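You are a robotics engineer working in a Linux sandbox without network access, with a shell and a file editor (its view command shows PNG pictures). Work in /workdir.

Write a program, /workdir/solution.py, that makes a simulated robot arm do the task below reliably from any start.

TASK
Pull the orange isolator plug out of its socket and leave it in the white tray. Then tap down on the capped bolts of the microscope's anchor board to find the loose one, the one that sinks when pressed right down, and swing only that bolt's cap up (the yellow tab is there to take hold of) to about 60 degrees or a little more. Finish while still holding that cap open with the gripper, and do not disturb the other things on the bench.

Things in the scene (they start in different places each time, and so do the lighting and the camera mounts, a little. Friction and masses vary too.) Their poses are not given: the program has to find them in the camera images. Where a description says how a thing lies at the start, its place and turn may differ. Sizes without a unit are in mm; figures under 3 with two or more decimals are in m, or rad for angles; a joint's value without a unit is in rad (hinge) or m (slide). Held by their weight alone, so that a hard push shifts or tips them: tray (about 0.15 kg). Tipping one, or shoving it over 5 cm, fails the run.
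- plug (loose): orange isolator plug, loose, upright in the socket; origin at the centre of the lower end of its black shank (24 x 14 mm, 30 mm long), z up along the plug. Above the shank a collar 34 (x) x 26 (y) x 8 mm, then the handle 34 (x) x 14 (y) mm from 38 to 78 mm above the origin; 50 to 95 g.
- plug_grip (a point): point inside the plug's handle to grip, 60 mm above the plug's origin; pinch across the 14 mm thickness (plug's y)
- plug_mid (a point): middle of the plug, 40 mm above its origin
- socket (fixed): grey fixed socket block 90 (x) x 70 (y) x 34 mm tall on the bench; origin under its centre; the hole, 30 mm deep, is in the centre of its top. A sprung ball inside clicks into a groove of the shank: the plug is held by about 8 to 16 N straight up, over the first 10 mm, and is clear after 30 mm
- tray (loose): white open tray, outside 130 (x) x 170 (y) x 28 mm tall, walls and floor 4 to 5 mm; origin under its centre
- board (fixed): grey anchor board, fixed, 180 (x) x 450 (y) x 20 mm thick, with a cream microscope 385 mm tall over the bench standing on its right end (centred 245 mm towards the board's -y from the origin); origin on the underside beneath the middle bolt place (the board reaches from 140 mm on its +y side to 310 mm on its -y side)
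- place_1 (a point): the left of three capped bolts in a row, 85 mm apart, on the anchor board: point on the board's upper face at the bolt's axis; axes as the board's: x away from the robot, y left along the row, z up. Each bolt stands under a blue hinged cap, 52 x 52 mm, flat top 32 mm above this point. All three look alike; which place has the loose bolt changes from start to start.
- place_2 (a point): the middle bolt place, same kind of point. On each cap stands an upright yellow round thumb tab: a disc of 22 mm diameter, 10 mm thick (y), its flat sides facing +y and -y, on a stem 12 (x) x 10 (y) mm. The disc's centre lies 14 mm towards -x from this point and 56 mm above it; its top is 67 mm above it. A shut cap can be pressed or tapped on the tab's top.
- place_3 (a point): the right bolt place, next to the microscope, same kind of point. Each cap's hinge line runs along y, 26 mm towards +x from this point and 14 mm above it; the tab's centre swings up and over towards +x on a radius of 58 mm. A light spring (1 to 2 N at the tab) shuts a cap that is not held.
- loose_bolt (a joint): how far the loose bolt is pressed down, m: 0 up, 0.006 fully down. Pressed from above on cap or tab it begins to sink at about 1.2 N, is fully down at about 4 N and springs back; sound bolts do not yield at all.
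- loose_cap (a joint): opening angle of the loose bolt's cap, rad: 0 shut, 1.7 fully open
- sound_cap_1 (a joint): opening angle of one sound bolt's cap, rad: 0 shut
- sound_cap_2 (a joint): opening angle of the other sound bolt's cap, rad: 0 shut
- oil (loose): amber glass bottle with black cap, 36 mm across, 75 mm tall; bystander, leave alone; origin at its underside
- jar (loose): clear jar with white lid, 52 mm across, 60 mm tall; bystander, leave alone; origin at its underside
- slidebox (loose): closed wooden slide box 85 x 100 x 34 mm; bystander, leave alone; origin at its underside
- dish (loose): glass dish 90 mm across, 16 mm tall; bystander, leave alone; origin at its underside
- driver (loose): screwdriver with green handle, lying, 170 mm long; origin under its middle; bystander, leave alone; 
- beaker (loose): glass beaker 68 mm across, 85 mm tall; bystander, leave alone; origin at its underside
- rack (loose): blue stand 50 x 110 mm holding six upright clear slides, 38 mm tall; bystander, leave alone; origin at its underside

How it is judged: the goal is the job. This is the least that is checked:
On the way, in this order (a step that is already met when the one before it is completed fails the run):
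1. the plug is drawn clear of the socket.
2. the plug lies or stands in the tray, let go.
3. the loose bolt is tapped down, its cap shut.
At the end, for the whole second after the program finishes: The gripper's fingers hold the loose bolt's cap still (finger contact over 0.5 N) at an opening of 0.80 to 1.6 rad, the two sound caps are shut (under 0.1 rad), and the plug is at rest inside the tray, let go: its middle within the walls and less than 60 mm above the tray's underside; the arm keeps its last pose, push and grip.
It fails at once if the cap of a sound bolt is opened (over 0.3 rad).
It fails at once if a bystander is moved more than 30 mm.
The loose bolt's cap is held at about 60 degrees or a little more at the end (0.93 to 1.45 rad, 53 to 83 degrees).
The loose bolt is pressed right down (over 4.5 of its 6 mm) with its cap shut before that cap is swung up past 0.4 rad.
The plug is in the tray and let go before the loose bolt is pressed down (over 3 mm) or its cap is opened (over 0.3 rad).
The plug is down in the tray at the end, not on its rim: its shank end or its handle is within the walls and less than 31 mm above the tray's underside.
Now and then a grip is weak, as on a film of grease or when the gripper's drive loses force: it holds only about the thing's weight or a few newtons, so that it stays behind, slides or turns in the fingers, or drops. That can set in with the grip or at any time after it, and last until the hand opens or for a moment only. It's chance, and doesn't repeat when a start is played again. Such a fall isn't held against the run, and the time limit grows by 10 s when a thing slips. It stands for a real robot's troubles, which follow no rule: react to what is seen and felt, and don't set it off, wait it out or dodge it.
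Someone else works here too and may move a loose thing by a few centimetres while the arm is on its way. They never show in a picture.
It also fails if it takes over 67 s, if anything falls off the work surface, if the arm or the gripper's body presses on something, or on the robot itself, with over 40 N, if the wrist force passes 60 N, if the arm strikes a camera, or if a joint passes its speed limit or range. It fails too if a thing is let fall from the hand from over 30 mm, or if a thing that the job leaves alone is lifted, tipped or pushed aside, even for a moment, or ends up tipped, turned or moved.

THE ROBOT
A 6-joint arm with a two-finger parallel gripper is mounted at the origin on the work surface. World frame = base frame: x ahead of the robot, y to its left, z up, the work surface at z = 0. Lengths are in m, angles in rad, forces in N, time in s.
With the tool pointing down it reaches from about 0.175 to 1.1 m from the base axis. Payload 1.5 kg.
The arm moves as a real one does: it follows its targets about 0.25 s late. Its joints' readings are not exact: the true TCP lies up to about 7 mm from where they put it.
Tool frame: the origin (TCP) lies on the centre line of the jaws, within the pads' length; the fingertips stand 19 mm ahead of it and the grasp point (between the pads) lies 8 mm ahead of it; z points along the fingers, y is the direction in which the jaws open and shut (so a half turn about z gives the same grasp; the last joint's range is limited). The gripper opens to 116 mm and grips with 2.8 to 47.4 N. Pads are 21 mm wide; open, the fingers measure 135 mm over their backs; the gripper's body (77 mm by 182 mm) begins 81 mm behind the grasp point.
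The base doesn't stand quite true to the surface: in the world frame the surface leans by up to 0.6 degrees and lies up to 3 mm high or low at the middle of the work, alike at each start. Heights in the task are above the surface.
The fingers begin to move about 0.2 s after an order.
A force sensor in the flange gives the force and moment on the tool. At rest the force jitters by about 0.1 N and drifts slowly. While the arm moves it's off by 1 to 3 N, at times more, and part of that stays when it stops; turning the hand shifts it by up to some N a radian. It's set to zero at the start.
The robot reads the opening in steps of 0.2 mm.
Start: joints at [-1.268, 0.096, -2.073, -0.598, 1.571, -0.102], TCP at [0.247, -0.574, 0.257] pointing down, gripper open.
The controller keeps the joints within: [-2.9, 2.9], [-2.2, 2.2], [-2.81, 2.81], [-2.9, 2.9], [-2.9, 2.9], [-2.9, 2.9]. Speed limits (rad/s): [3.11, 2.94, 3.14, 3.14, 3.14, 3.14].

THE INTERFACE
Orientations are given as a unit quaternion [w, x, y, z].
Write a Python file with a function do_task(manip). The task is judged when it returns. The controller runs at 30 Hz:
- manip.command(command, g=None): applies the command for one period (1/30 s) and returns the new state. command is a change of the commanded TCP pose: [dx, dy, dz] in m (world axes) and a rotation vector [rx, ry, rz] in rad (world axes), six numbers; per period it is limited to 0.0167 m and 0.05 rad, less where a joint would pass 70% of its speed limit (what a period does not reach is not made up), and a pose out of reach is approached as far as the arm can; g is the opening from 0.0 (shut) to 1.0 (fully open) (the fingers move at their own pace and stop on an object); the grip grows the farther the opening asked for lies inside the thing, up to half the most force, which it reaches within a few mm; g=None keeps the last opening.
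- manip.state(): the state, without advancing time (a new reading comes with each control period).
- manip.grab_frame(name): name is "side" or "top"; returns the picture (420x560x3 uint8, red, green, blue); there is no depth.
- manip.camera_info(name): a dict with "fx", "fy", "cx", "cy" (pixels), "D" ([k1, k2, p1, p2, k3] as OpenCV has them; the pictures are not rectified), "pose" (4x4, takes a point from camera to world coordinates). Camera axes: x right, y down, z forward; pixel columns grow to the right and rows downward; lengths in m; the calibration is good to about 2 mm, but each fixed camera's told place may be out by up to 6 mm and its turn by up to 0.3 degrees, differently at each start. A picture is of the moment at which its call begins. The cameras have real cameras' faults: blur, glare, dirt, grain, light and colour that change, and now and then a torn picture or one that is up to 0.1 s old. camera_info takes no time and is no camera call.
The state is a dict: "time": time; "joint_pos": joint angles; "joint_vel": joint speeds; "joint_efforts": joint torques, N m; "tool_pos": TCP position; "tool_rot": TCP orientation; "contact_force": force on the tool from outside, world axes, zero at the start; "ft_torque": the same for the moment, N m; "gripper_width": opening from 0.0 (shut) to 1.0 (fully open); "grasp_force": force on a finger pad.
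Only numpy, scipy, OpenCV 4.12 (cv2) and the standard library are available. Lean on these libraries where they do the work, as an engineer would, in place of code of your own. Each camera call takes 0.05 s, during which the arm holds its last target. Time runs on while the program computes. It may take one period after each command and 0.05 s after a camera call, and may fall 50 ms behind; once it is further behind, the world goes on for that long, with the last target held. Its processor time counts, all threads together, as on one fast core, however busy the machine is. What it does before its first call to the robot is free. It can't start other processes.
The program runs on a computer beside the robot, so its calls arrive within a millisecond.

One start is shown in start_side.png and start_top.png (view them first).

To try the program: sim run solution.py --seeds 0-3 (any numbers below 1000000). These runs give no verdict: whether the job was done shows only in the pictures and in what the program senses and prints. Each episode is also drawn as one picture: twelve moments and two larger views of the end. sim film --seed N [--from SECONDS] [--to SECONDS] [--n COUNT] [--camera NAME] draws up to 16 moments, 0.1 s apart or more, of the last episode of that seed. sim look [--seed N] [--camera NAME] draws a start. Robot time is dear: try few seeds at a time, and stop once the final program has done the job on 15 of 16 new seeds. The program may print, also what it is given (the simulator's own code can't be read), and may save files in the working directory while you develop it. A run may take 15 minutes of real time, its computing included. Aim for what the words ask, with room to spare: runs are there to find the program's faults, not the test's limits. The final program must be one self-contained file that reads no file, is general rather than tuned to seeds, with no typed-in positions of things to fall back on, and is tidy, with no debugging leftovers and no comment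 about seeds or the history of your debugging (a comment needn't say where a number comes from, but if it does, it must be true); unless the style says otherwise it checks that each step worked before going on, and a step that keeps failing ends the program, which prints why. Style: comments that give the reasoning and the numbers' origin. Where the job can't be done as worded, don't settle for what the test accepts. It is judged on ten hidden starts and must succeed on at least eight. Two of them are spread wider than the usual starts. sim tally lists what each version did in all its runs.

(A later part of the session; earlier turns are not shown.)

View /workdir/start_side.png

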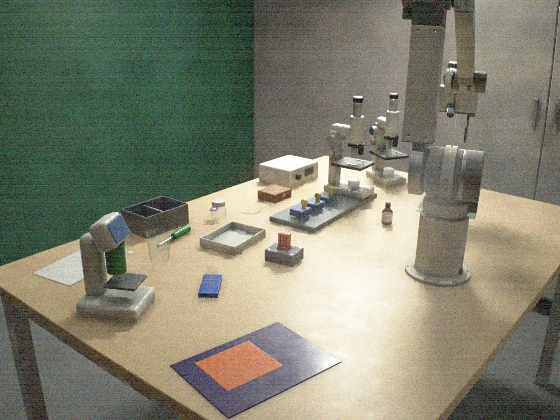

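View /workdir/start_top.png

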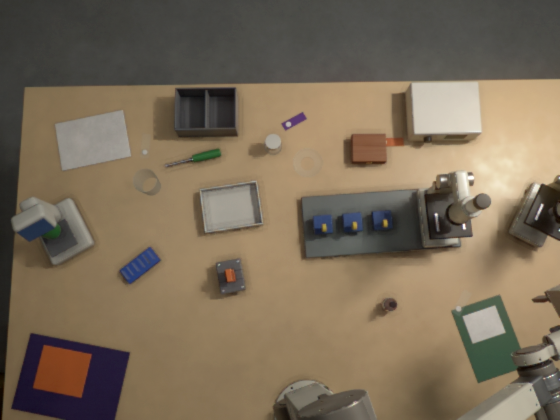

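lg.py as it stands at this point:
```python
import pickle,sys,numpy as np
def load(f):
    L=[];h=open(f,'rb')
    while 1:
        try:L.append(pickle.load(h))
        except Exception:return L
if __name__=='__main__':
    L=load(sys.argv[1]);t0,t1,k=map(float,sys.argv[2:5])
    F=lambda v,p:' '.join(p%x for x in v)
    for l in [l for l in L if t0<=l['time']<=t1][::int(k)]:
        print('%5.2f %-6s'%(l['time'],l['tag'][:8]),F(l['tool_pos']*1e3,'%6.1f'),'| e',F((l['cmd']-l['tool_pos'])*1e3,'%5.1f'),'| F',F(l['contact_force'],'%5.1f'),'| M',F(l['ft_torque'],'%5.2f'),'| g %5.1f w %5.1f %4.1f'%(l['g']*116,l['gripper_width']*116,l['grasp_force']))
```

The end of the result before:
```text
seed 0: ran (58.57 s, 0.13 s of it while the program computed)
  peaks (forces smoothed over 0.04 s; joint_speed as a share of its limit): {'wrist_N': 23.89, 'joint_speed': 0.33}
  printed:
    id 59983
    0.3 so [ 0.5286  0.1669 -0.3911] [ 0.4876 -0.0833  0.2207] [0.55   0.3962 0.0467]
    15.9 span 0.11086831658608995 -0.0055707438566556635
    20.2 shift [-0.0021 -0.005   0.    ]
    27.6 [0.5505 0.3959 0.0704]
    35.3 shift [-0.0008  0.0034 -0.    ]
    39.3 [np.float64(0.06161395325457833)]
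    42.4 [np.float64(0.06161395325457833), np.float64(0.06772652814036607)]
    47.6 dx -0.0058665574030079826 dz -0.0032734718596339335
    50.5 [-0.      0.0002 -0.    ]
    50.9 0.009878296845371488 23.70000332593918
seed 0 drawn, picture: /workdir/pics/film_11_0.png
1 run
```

```bash
cd /workdir; python3 lg.py logs/59983.log 18.5 23 3; echo;  python3 lg.py logs/59983.log 27 28.3 2; echo; python3 lg.py logs/59983.log 34.3 35.4 2;echo; python3 lg.py logs/59983.log 47 58 4
cat > im.py <<'E'
import pickle,sys,numpy as np,cv2
from lg import load
def groups(id):
    L=load('logs/%s.img'%id); G=[]
    for n,st,f in L[1:]:
        if G and G[-1][0]==n and st['time']-G[-1][3]<.11 and len(G[-1][2])<5: G[-1][2].append(f); G[-1][3]=st['time']
        else: G.append([n,st,[f],st['time']])
    return L[0],G
E
python3 - <<'E'
from im import *
ci,G=groups(59983)
S=[cv2.resize(np.median(g[2],0).astype(np.uint8)[170:250,280:380,::-1],None,fx=6,fy=6,interpolation=cv2.INTER_CUBIC) for g in G if g[0]=='side'][-3:]
T=[cv2.resize(np.median(g[2],0).astype(np.uint8)[190:270,260:360,::-1],None,fx=6,fy=6,interpolation=cv2.INTER_CUBIC) for g in G if g[0]=='top'][-3:]
cv2.imwrite('pics/T.png',np.vstack([np.hstack(S),np.hstack(T)]))
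E
```

View /workdir/pics/T.png

View /workdir/pics/film_11_0.png

```text
18.50 centre  528.8  166.4   72.8 | e  -0.2   0.5  -0.8 | F  -7.2  -1.6   0.2 | M -0.04  0.25  0.03 | g  44.6 w  48.8  0.0
18.60 centre  528.8  166.4   72.8 | e  -0.2   0.5  -0.8 | F  -7.3  -1.4   0.4 | M -0.05  0.24  0.05 | g  42.8 w  47.1  0.0
18.70 centre  528.8  166.4   72.8 | e  -0.1   0.5  -0.8 | F  -6.9  -1.4   0.1 | M -0.05  0.24  0.04 | g  41.0 w  45.2  0.0
18.80 centre  528.8  166.4   72.8 | e  -0.1   0.5  -0.8 | F  -7.1  -1.4  -0.2 | M -0.04  0.24  0.04 | g  39.2 w  43.5  0.0
18.90 centre  528.8  166.4   72.8 | e  -0.1   0.5  -0.8 | F  -7.1  -1.4  -0.0 | M -0.05  0.24  0.05 | g  37.4 w  41.6  0.0
19.00 centre  528.8  166.4   72.8 | e  -0.1   0.5  -0.8 | F  -7.2  -1.6   0.2 | M -0.04  0.24  0.04 | g  35.6 w  39.9  0.0
19.10 centre  528.8  166.4   72.8 | e  -0.1   0.5  -0.8 | F  -6.9  -1.3   0.1 | M -0.05  0.25  0.04 | g  33.8 w  38.0  0.0
19.20 centre  528.8  166.4   72.8 | e  -0.1   0.5  -0.8 | F  -6.9  -1.5   0.2 | M -0.05  0.24  0.04 | g  32.0 w  36.3  0.0
19.30 centre  528.8  166.4   72.8 | e  -0.1   0.5  -0.8 | F  -7.3  -1.4   0.2 | M -0.04  0.24  0.04 | g  30.2 w  34.4  0.0
19.40 centre  528.8  166.4   72.8 | e  -0.1   0.5  -0.8 | F  -7.3  -1.6   0.2 | M -0.04  0.24  0.05 | g  28.4 w  32.7  0.0
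19.50 centre  528.8  166.4   72.8 | e  -0.1   0.5  -0.8 | F  -7.2  -1.4   0.2 | M -0.05  0.24  0.05 | g  26.6 w  30.8  0.0
19.60 centre  528.8  166.4   72.8 | e  -0.1   0.5  -0.8 | F  -7.0  -1.3   0.2 | M -0.06  0.25  0.05 | g  24.8 w  29.1  0.0
19.70 centre  528.8  166.3   72.8 | e  -0.1   0.6  -0.8 | F  -7.1  -1.5  -0.2 | M -0.09  0.28  0.05 | g  23.0 w  27.2  0.1
19.80 centre  528.8  166.1   72.8 | e  -0.2   0.7  -0.8 | F  -7.9  -2.4   1.8 | M -0.36  0.42  0.04 | g  21.2 w  25.5  0.8
19.90 centre  528.9  166.0   72.8 | e  -0.6   0.1  -0.8 | F  -8.9  -4.3   3.7 | M -0.74  0.57  0.04 | g  26.9 w  23.7  1.7
20.00 centre  528.9  165.5   72.8 | e  -1.7  -2.1  -0.8 | F -10.8  -6.6   7.7 | M -1.27  1.12  0.03 | g  26.9 w  21.8  3.4
20.10 centre  528.3  164.7   72.3 | e  -1.7  -2.8  -0.3 | F  -7.0  -1.2   0.2 | M -0.02  0.24  0.04 | g  26.9 w  24.9  0.0
20.20 centre  527.1  163.4   71.3 | e  -0.5  -1.5   0.7 | F  -7.0  -1.4   0.3 | M -0.04  0.25  0.04 | g  26.9 w  26.6  0.0
20.30 grip    526.2  162.2   70.7 | e   0.4  -0.4   1.3 | F  -7.1  -1.2   0.2 | M -0.04  0.25  0.05 | g   0.0 w  26.8  0.0
20.40 grip    525.9  161.6   70.4 | e   0.6   0.2   1.6 | F  -7.2  -1.4   0.1 | M -0.06  0.24  0.05 | g   0.0 w  27.0  0.0
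20.50 grip    526.0  161.4   70.8 | e   0.6   0.4   1.2 | F  -6.8  -1.4  -0.2 | M -0.05  0.23  0.04 | g   0.0 w  18.8  0.0
20.60 grip    525.9  161.1   71.3 | e   0.6   0.8   0.7 | F  -7.1  -3.3  -1.5 | M -0.53  0.34  0.06 | g   0.0 w  13.9 23.6
20.70 grip    525.9  161.0   71.7 | e   0.7   0.8   0.3 | F  -8.2  -2.5  -2.5 | M -0.36  0.60  0.06 | g   0.0 w  13.9 23.6
20.80 pull    525.9  161.0   71.9 | e   0.7   0.8   0.8 | F  -8.7  -2.7  -2.7 | M -0.37  0.72  0.05 | g   0.0 w  13.9 23.6
20.90 pull    525.9  161.1   72.2 | e   0.7   0.8   2.4 | F  -9.7  -3.3  -4.1 | M -0.52  0.97  0.04 | g   0.0 w  13.9 23.6
21.00 pull    525.9  161.1   73.0 | e   0.7   0.7   4.7 | F -12.5  -3.9  -5.9 | M -0.62  1.61  0.04 | g   0.0 w  13.9 23.6
21.10 pull    525.3  161.2   74.3 | e   1.2   0.6   7.4 | F  -9.1  -1.9 -10.2 | M -0.23  0.76  0.05 | g   0.0 w  13.9 23.6
21.20 pull    525.3  161.2   76.9 | e   1.3   0.6   9.5 | F  -8.7  -1.5  -8.5 | M -0.11  0.67  0.05 | g   0.0 w  13.9 23.6
21.30 pull    525.3  161.2   80.7 | e   1.3   0.6  10.9 | F  -9.0  -0.6  -7.5 | M -0.03  0.65  0.05 | g   0.0 w  13.9 23.6
21.40 pull    525.3  161.2   85.2 | e   1.3   0.6  11.9 | F  -9.0  -0.5  -2.0 | M  0.04  0.73  0.06 | g   0.0 w  13.9 23.6
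21.50 pull    525.3  161.2   90.5 | e   1.3   0.6  12.5 | F  -7.4  -1.3  -1.8 | M -0.07  0.27  0.04 | g   0.0 w  13.9 23.6
21.60 pull    525.6  161.2   96.0 | e   0.9   0.6  12.9 | F  -7.2  -2.3  -1.4 | M -0.33  0.36  0.05 | g   0.0 w  13.9 23.6
21.70 pull    526.1  161.4  101.6 | e   0.5   0.4  13.0 | F  -7.8  -0.4  -1.4 | M  0.10  0.28  0.04 | g   0.0 w  13.9 23.6
21.80 pull    526.9  161.5  107.8 | e  -0.3   0.3  12.2 | F  -6.9  -1.1  -0.9 | M -0.05  0.24  0.05 | g   0.0 w  13.9 23.6
21.90 pull    527.0  161.5  113.4 | e  -0.5   0.3  11.5 | F  -7.3  -1.3  -0.8 | M -0.05  0.23  0.04 | g   0.0 w  13.9 23.6
22.00 pull    526.9  161.5  118.6 | e  -0.4   0.3  10.5 | F  -7.5  -1.0  -0.7 | M -0.04  0.25  0.04 | g   0.0 w  13.9 23.6
22.10 pull    526.9  161.5  123.5 | e  -0.3   0.3   9.0 | F  -7.2  -1.6  -0.5 | M -0.05  0.25  0.03 | g   0.0 w  13.9 23.6
22.20 pull    526.9  161.5  127.8 | e  -0.3   0.3   7.0 | F  -7.1  -1.2  -1.4 | M -0.06  0.24  0.05 | g   0.0 w  13.9 23.6
22.30 pull    526.9  161.5  131.3 | e  -0.3   0.3   4.6 | F  -7.1  -0.9  -1.1 | M -0.04  0.24  0.05 | g   0.0 w  13.9 23.6
22.70 carry   526.6  161.4  136.2 | e  -0.0   0.8  -0.2 | F  -7.1  -1.2  -1.3 | M -0.05  0.24  0.04 | g   0.0 w  13.9 23.6
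22.80 carry   526.7  161.4  136.4 | e   0.5   6.2  -0.4 | F  -7.1  -1.2  -1.3 | M -0.04  0.24  0.05 | g   0.0 w  13.9 23.6
22.90 carry   527.3  161.6  136.9 | e   1.0  16.9  -0.9 | F  -7.1  -1.6  -1.2 | M -0.09  0.24  0.06 | g   0.0 w  13.9 23.6
23.00 carry   528.7  165.5  138.8 | e   1.1  28.5  -2.8 | F  -7.9  -2.4  -0.7 | M -0.12  0.25  0.05 | g   0.0 w  13.9 23.6

27.00 lower   550.2  395.7   78.3 | e  -0.2   0.5  -4.1 | F  -7.6  -1.2  -0.3 | M -0.04  0.23  0.05 | g   0.0 w  13.9 23.6
27.07 lower   550.2  395.7   77.4 | e  -0.2   0.5  -4.1 | F  -6.9  -1.4  -0.8 | M -0.04  0.24  0.05 | g   0.0 w  13.9 23.6
27.13 lower   550.2  395.7   76.5 | e  -0.2   0.5  -4.1 | F  -7.0  -1.5  -0.6 | M -0.04  0.23  0.04 | g   0.0 w  13.9 23.6
27.20 lower   550.2  395.7   75.5 | e  -0.2   0.5  -4.1 | F  -7.4  -1.5  -0.4 | M -0.04  0.23  0.05 | g   0.0 w  13.9 23.6
27.27 lower   550.2  395.7   74.6 | e  -0.2   0.5  -4.1 | F  -6.9  -1.1  -0.5 | M -0.05  0.24  0.05 | g   0.0 w  13.9 23.6
27.33 lower   550.2  395.7   73.7 | e  -0.2   0.5  -4.1 | F  -7.0  -1.1  -1.0 | M -0.05  0.23  0.05 | g   0.0 w  13.9 23.6
27.40 lower   550.2  395.7   72.7 | e  -0.2   0.5  -4.1 | F  -6.9  -1.4  -0.5 | M -0.04  0.24  0.05 | g   0.0 w  13.9 23.6
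27.47 lower   550.2  395.7   71.8 | e  -0.2   0.5  -4.1 | F  -7.2  -1.1  -0.2 | M -0.05  0.24  0.04 | g   0.0 w  13.9 23.6
27.53 lower   550.2  395.7   70.9 | e  -0.2   0.5  -4.1 | F  -7.0  -1.2  -0.2 | M -0.03  0.24  0.04 | g   0.0 w  13.9 23.6
27.60 lower   550.5  395.9   70.4 | e  -0.5   0.3  -4.6 | F  -9.7  -3.2  10.7 | M -0.54  0.88  0.05 | g   0.0 w  13.9 23.6
27.67 lower   551.1  396.2   70.3 | e  -1.0  -0.0   0.0 | F -10.9  -3.5  13.0 | M -0.62  1.14  0.06 | g   0.0 w  13.9 23.6
27.73 lower   551.1  396.2   70.3 | e  -1.1  -0.1   0.0 | F -10.4  -3.0  11.7 | M -0.51  1.04  0.07 | g   0.0 w  13.9 23.6
27.80 lower   551.1  396.2   70.3 | e  -1.1  -0.1   0.0 | F -10.3  -3.1  11.7 | M -0.51  1.04  0.06 | g   0.0 w  13.9 23.6
27.87 open    551.1  396.2   70.3 | e  -1.1  -0.1   0.0 | F -10.5  -3.3  11.7 | M -0.51  1.04  0.07 | g  40.0 w  13.9 23.6
27.93 open    551.1  396.2   70.3 | e  -1.1  -0.1   0.0 | F -10.6  -3.3  11.9 | M -0.50  1.03  0.06 | g  40.0 w  13.9 23.6
28.00 open    551.1  396.2   70.3 | e  -1.1  -0.1   0.0 | F -10.4  -3.1  11.7 | M -0.51  1.03  0.06 | g  40.0 w  13.9 23.6
28.07 open    550.9  396.1   70.0 | e  -0.8   0.1   0.4 | F  -7.8  -1.9  -1.4 | M -0.09  0.30  0.05 | g  40.0 w  15.4  0.0
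28.13 open    550.9  396.1   70.0 | e  -0.8   0.1   0.3 | F  -7.7  -1.4  -0.5 | M -0.06  0.27  0.05 | g  40.0 w  22.0  0.0
28.20 open    550.8  396.0   70.0 | e  -0.8   0.1   0.4 | F  -7.2  -1.3  -0.2 | M -0.05  0.24  0.06 | g  40.0 w  30.2  0.0
28.27 open    550.4  395.8   69.6 | e  -0.4   0.4   0.7 | F  -7.3  -1.1  -0.3 | M -0.04  0.24  0.05 | g  40.0 w  37.2  0.0

34.30 centre  460.3   -7.4   83.8 | e  -0.1   0.4  -0.8 | F -10.9  -6.0   0.4 | M -0.17  0.37  0.09 | g  19.4 w  23.6  0.0
34.37 centre  460.3   -7.4   83.8 | e  -0.1   0.4  -0.8 | F -10.9  -6.0   0.7 | M -0.17  0.38  0.11 | g  18.2 w  22.4  0.0
34.43 centre  460.3   -7.4   83.8 | e  -0.1   0.4  -0.8 | F -11.0  -5.7   0.6 | M -0.18  0.36  0.11 | g  17.0 w  21.1  0.0
34.50 centre  460.3   -7.4   83.8 | e  -0.1   0.5  -0.8 | F -11.0  -5.8   0.7 | M -0.18  0.38  0.10 | g  15.8 w  19.9  0.0
34.57 centre  460.3   -7.4   83.8 | e  -0.1   0.4  -0.8 | F -11.0  -6.0   0.6 | M -0.18  0.38  0.09 | g  14.6 w  18.8  0.0
34.63 centre  460.3   -7.3   83.8 | e  -0.1   0.3  -0.8 | F -11.8  -4.6   1.0 | M  0.07  0.53  0.10 | g  13.4 w  17.5  0.6
34.70 centre  460.3   -7.0   83.7 | e  -0.2   0.2  -0.7 | F -13.2  -2.5   1.8 | M  0.53  0.87  0.09 | g  18.9 w  16.3  1.8
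34.77 centre  460.1   -6.7   83.6 | e  -0.2   0.8  -0.6 | F -12.8  -0.6   1.6 | M  0.92  0.80  0.08 | g  18.9 w  15.2  2.7
34.83 centre  459.9   -6.3   83.5 | e  -0.2   1.6  -0.5 | F -11.8   1.2   2.0 | M  1.31  0.61  0.07 | g  18.9 w  14.1  3.5
34.90 centre  459.8   -6.3   83.4 | e  -0.4   2.6  -0.4 | F -10.8  -3.0   1.6 | M  0.45  0.29  0.07 | g  18.9 w  15.0  1.4
34.97 centre  459.7   -6.8   83.4 | e  -0.3   3.2  -0.4 | F -10.3  -6.0   0.3 | M -0.19  0.35  0.10 | g  18.9 w  17.9  0.0
35.03 centre  459.7   -7.0   83.4 | e  -0.3   3.4  -0.4 | F -10.8  -5.7  -0.2 | M -0.18  0.36  0.09 | g  18.9 w  18.6  0.0
35.10 centre  459.7   -7.0   83.4 | e  -0.3   3.4  -0.4 | F -10.5  -6.0   0.2 | M -0.20  0.36  0.10 | g  18.9 w  18.8  0.0
35.17 centre  459.7   -6.7   83.4 | e  -0.3   3.1  -0.4 | F -10.8  -5.8  -0.2 | M -0.18  0.37  0.11 | g  18.9 w  18.8  0.0
35.23 centre  459.7   -6.1   83.4 | e  -0.3   2.5  -0.4 | F -10.5  -5.8   0.2 | M -0.19  0.35  0.09 | g  18.9 w  19.0  0.0
35.30 centre  459.7   -5.5   83.4 | e  -0.3   1.9  -0.4 | F -11.2  -6.0   0.2 | M -0.18  0.38  0.09 | g  18.9 w  19.0  0.0
35.37 tap1    459.6   -5.0   83.4 | e  -0.2   1.4  -0.8 | F -10.5  -5.9   0.4 | M -0.20  0.36  0.09 | g  26.0 w  19.0  0.0

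47.00 xprobe  472.4   -1.1   81.5 | e  -2.0   0.0  -0.8 | F -10.5  -5.5  -0.0 | M -0.18  0.35  0.09 | g   0.0 w   0.4  0.0
47.13 xprobe  471.3   -1.4   81.5 | e  -2.0   0.0  -0.8 | F -10.4  -5.5  -0.0 | M -0.18  0.36  0.09 | g   0.0 w   0.4  0.0
47.27 xprobe  470.3   -1.6   81.5 | e  -2.0   0.0  -0.8 | F -10.5  -5.6  -0.0 | M -0.17  0.37  0.11 | g   0.0 w   0.4  0.0
47.40 xprobe  469.3   -1.8   81.5 | e  -2.0   0.0  -0.8 | F -10.5  -5.5   0.2 | M -0.19  0.36  0.09 | g   0.0 w   0.4  0.0
47.53 xprobe  468.2   -2.1   81.5 | e  -2.0   0.0  -0.8 | F -10.3  -6.2  -0.4 | M -0.19  0.32  0.10 | g   0.0 w   0.4  0.1
47.67 xprobe  467.6   -2.3   81.7 | e   0.3   0.6  -1.0 | F  -5.7  -4.7  -4.9 | M  0.09 -0.67  0.09 | g   0.0 w   0.4  2.5
47.80 xprobe  467.6   -2.3   81.8 | e   2.9   1.1  -1.0 | F  -5.2  -4.3  -5.3 | M  0.10 -0.83  0.09 | g   0.0 w   0.4  2.8
47.93 xprobe  467.6   -2.3   81.8 | e   4.1   1.4  -1.0 | F  -5.0  -4.3  -5.3 | M  0.12 -0.80  0.09 | g  26.0 w   0.4  2.8
48.07 xprobe  467.6   -2.3   81.8 | e   4.1   1.4  -1.0 | F  -5.0  -4.4  -5.6 | M  0.13 -0.83  0.09 | g  26.0 w   0.4  2.8
48.20 xprobe  467.9   -2.4   82.0 | e   3.8   1.6  -1.3 | F -10.5  -5.8   0.1 | M -0.19  0.37  0.09 | g  26.0 w   8.5  0.0
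48.33 xprobe  469.7   -2.6   82.2 | e   2.0   1.8  -1.5 | F -10.5  -6.1   0.3 | M -0.19  0.36  0.09 | g  26.0 w  23.6  0.0
48.47 xprobe  471.4   -2.9   82.2 | e  -3.5   1.2  -1.5 | F -10.4  -5.7  -0.2 | M -0.19  0.37  0.09 | g  26.0 w  25.8  0.0
48.60 xprobe  471.5   -2.9   82.1 | e -15.3  -1.4  -1.4 | F -10.6  -5.9  -0.1 | M -0.19  0.36  0.10 | g  26.0 w  26.0  0.0
48.73 xprobe  466.3   -2.3   81.3 | e -19.0  -4.0  -0.6 | F  -9.8  -6.2  -0.3 | M -0.17  0.31  0.10 | g  26.0 w  26.0  0.0
48.87 xprobe  454.3   -3.1   80.1 | e  -7.5  -3.3   0.6 | F -10.6  -6.2  -0.0 | M -0.17  0.39  0.08 | g  26.0 w  26.0  0.0
49.00 xprobe  449.3   -5.0   80.9 | e  -2.5  -1.4  -0.2 | F -10.3  -6.3   0.2 | M -0.20  0.37  0.09 | g  26.0 w  26.0  0.0
49.13 c2      448.2   -6.2   81.5 | e  -1.4  -0.2  -0.8 | F -10.7  -5.7   0.4 | M -0.18  0.38  0.11 | g  24.8 w  26.0  0.0
49.27 c2      447.6   -6.7   81.5 | e  -0.8   0.2  -0.7 | F -10.9  -5.5  -0.1 | M -0.18  0.37  0.10 | g  22.4 w  26.0  0.0
49.40 c2      447.2   -6.8   81.4 | e  -0.4   0.4  -0.7 | F -10.6  -5.8   0.1 | M -0.18  0.37  0.10 | g  20.0 w  24.1  0.0
49.53 c2      447.0   -6.8   81.5 | e  -0.2   0.4  -0.7 | F -10.7  -5.8   0.2 | M -0.17  0.36  0.09 | g  17.6 w  21.8  0.0
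49.67 c2      447.0   -6.8   81.5 | e  -0.2   0.4  -0.8 | F -10.3  -5.7  -0.1 | M -0.19  0.37  0.11 | g  15.2 w  19.4  0.0
49.80 c2      447.0   -6.9   81.5 | e  -0.1   0.4  -0.8 | F -10.4  -5.8  -0.0 | M -0.19  0.35  0.10 | g  12.8 w  17.1  0.0
49.93 c2      447.0   -6.9   81.5 | e  -0.1   0.4  -0.8 | F -10.6  -5.6  -0.0 | M -0.19  0.36  0.09 | g  10.4 w  14.6  0.0
50.07 c2      446.9   -6.9   81.5 | e  -0.1   0.4  -0.8 | F -10.5  -5.5  -0.2 | M -0.18  0.35  0.09 | g   8.0 w  12.2  0.0
50.20 c2      446.8   -6.7   81.4 | e  -0.0   0.3  -0.7 | F -11.6  -2.0   0.9 | M  0.65  0.56  0.01 | g  12.4 w   9.9 17.1
50.33 c2      446.8   -6.6   81.5 | e  -0.0   0.4  -0.7 | F -11.0  -2.6   1.4 | M  0.58  0.45 -0.01 | g  12.4 w   9.9 23.7
50.47 c2      446.8   -6.8   81.5 | e  -0.0   0.6  -0.7 | F -10.7  -5.9   0.1 | M -0.18  0.36  0.09 | g  12.4 w  12.2  0.0
50.60 grip    446.8   -6.8   81.5 | e  -0.0   0.6  -0.7 | F -10.6  -5.7   0.1 | M -0.18  0.36  0.10 | g   9.0 w  12.3  0.0
50.73 grip    446.8   -6.7   81.4 | e  -0.0   0.5  -0.7 | F -12.3  -3.0   1.1 | M  0.38  0.67  0.07 | g   9.0 w  10.1  2.9
50.87 grip    446.8   -6.6   81.4 | e  -0.0   0.4  -0.7 | F -12.1  -2.8   1.1 | M  0.56  0.73  0.01 | g   9.0 w   9.9 23.7
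51.00 swing   446.8   -6.6   81.4 | e   0.2   0.5  -0.5 | F -12.3  -2.8   1.2 | M  0.56  0.72  0.01 | g   9.0 w   9.9 23.7
51.13 swing   446.8   -6.7   81.4 | e   1.0   0.7   0.3 | F -12.3  -2.7   1.0 | M  0.56  0.74  0.01 | g   9.0 w   9.9 23.7
51.27 swing   446.8   -6.6   81.7 | e   2.5   1.0   1.4 | F -10.8  -2.2  -4.9 | M  0.64  0.59  0.02 | g   9.0 w   9.9 23.7
51.40 swing   446.7   -6.6   81.9 | e   4.7   1.4   2.8 | F  -3.9  -2.3 -12.1 | M  0.59 -0.90  0.02 | g   9.0 w   9.9 23.7
51.53 swing   446.7   -6.6   82.3 | e   7.2   2.0   4.4 | F   1.9  -1.7 -20.2 | M  0.61 -2.04  0.03 | g   9.0 w   9.9 23.7
51.67 swing   447.2   -6.5   82.7 | e   9.7   2.6   5.9 | F  -1.5  -1.0 -19.9 | M  0.77 -1.24  0.04 | g   9.0 w   9.9 23.7
51.80 swing   448.7   -6.2   83.9 | e  11.6   3.0   6.6 | F  -8.5  -4.1 -12.8 | M  0.19  0.23  0.01 | g   9.0 w   9.9 23.7
51.93 swing   452.3   -5.4   86.3 | e  11.7   3.1   5.9 | F -18.6  -4.6  -3.1 | M  0.12  2.14  0.02 | g   9.0 w   9.9 23.7
52.07 swing   457.6   -4.3   89.5 | e  10.3   2.8   4.2 | F -18.6  -3.5  -0.6 | M  0.36  2.31 -0.00 | g   9.0 w   9.9 23.7
52.20 swing   461.4   -3.4   91.5 | e  10.3   2.8   3.4 | F -18.1  -3.6  -1.8 | M  0.33  2.17 -0.00 | g   9.0 w   9.9 23.7
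52.33 swing   465.1   -2.6   93.5 | e  10.3   2.8   2.3 | F -15.3  -3.7  -7.8 | M  0.35  1.58 -0.03 | g   9.0 w   9.9 23.7
52.47 swing   469.1   -1.6   95.4 | e   9.8   2.6   0.9 | F -12.9  -4.6 -14.7 | M  0.25  1.11 -0.04 | g   9.0 w   9.9 23.7
52.60 swing   474.6   -0.5   97.0 | e   7.2   2.2  -0.4 | F -16.0  -2.9  -8.1 | M  0.59  1.79 -0.04 | g   9.0 w   9.9 23.7
52.73 swing   479.0    0.4   97.8 | e   5.3   1.8  -1.1 | F -16.9  -2.7  -5.9 | M  0.64  1.97 -0.03 | g   9.0 w   9.9 23.7
52.87 swing   481.9    1.0   98.2 | e   4.2   1.6  -1.5 | F -17.0  -2.6  -5.0 | M  0.57  2.02 -0.06 | g   9.0 w   9.9 23.7
53.00 swing   484.3    1.5   98.4 | e   2.8   1.3  -1.7 | F -17.6  -2.7  -4.2 | M  0.58  2.06 -0.05 | g   9.0 w   9.9 23.7
53.13 swing   485.9    1.9   98.5 | e   1.3   1.0  -1.8 | F -17.6  -2.9  -3.9 | M  0.60  2.09 -0.04 | g   9.0 w   9.9 23.7
53.27 swing   486.7    2.1   98.5 | e   0.5   0.8  -1.8 | F -17.6  -2.9  -3.8 | M  0.59  2.08 -0.05 | g   9.0 w   9.9 23.7
53.40 swing   487.0    2.1   98.5 | e   0.2   0.7  -1.8 | F -18.1  -3.0  -3.6 | M  0.55  2.24 -0.05 | g   9.0 w   9.9 23.7
53.53 swing   487.1    2.2   98.5 | e   0.1   0.7  -1.8 | F -18.3  -3.1  -3.5 | M  0.54  2.26 -0.05 | g   9.0 w   9.9 23.7
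53.67 swing   487.1    2.2   98.5 | e   0.1   0.7  -1.8 | F -17.8  -2.7  -2.8 | M  0.55  2.14 -0.05 | g   9.0 w   9.9 23.7
54.10 swing   487.1    2.2   98.5 | e   0.6   0.8  -1.8 | F -18.1  -2.7  -3.4 | M  0.54  2.23 -0.06 | g   9.0 w   9.9 23.7
54.23 swing   487.3    2.2   98.5 | e   2.7   1.3  -2.0 | F -17.8  -3.4  -3.0 | M  0.47  2.15 -0.05 | g   9.0 w   9.9 23.7
54.37 swing   488.8    2.5   98.6 | e   4.2   1.6  -2.3 | F -18.0  -2.5  -3.9 | M  0.60  2.14 -0.05 | g   9.0 w   9.9 23.7
54.50 swing   491.2    3.0   98.5 | e   4.7   1.8  -2.7 | F -17.8  -2.4  -3.2 | M  0.62  2.15 -0.04 | g   9.0 w   9.9 23.7
54.63 swing   493.9    3.6   98.3 | e   3.8   1.6  -2.9 | F -18.2  -2.8  -2.2 | M  0.63  2.17 -0.04 | g   9.0 w   9.9 23.7
54.77 swing   496.3    4.1   98.0 | e   1.6   1.2  -2.6 | F -18.1  -2.2  -2.0 | M  0.65  2.18 -0.06 | g   9.0 w   9.9 23.7
54.90 swing   497.7    4.4   97.8 | e   0.3   0.9  -2.4 | F -18.2  -2.2  -1.7 | M  0.67  2.19 -0.05 | g   9.0 w   9.9 23.7
55.03 swing   498.2    4.5   97.7 | e  -0.2   0.8  -2.4 | F -18.5  -2.1  -1.7 | M  0.63  2.21 -0.04 | g   9.0 w   9.9 23.7
55.17 swing   498.4    4.6   97.7 | e  -0.4   0.7  -2.3 | F -18.7  -2.6  -1.4 | M  0.62  2.29 -0.06 | g   9.0 w   9.9 23.7
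55.30 swing   498.4    4.6   97.7 | e  -0.5   0.7  -2.3 | F -18.7  -2.8  -1.6 | M  0.64  2.24 -0.06 | g   9.0 w   9.9 23.7
55.73 swing   498.5    4.6   97.7 | e   0.1   0.8  -2.4 | F -18.8  -2.5  -1.6 | M  0.62  2.31 -0.07 | g   9.0 w   9.9 23.7
55.87 swing   498.8    4.6   97.6 | e   1.9   1.3  -3.0 | F -18.6  -2.2  -1.4 | M  0.62  2.27 -0.06 | g   9.0 w   9.9 23.7
56.00 swing   500.1    4.9   97.4 | e   3.6   1.6  -3.6 | F -18.1  -2.7  -0.9 | M  0.65  2.17 -0.05 | g   9.0 w   9.9 23.7
56.13 swing   502.3    5.4   96.9 | e   4.2   1.8  -4.2 | F -18.2  -2.7  -0.2 | M  0.65  2.13 -0.07 | g   9.0 w   9.9 23.7
56.27 swing   505.1    6.0   96.1 | e   3.5   1.7  -4.3 | F -17.5  -2.7   0.7 | M  0.66  2.07 -0.07 | g   9.0 w   9.9 23.7
56.40 swing   507.4    6.5   95.1 | e   1.7   1.3  -3.6 | F -17.5  -2.8   1.2 | M  0.60  2.04 -0.06 | g   9.0 w   9.9 23.7
56.53 swing   508.8    6.8   94.4 | e   0.4   1.0  -2.8 | F -17.4  -2.9   1.5 | M  0.56  2.03 -0.07 | g   9.0 w   9.9 23.7
56.67 swing   509.3    7.0   94.1 | e  -0.2   0.8  -2.5 | F -17.6  -2.9   1.6 | M  0.52  2.04 -0.05 | g   9.0 w   9.9 23.7
56.80 swing   509.5    7.0   93.9 | e  -0.3   0.8  -2.3 | F -18.1  -3.3   1.7 | M  0.48  2.16 -0.05 | g   9.0 w   9.9 23.7
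56.93 swing   509.5    7.0   93.8 | e  -0.3   0.8  -2.3 | F -18.2  -3.3   1.5 | M  0.44  2.19 -0.07 | g   9.0 w   9.9 23.7
```

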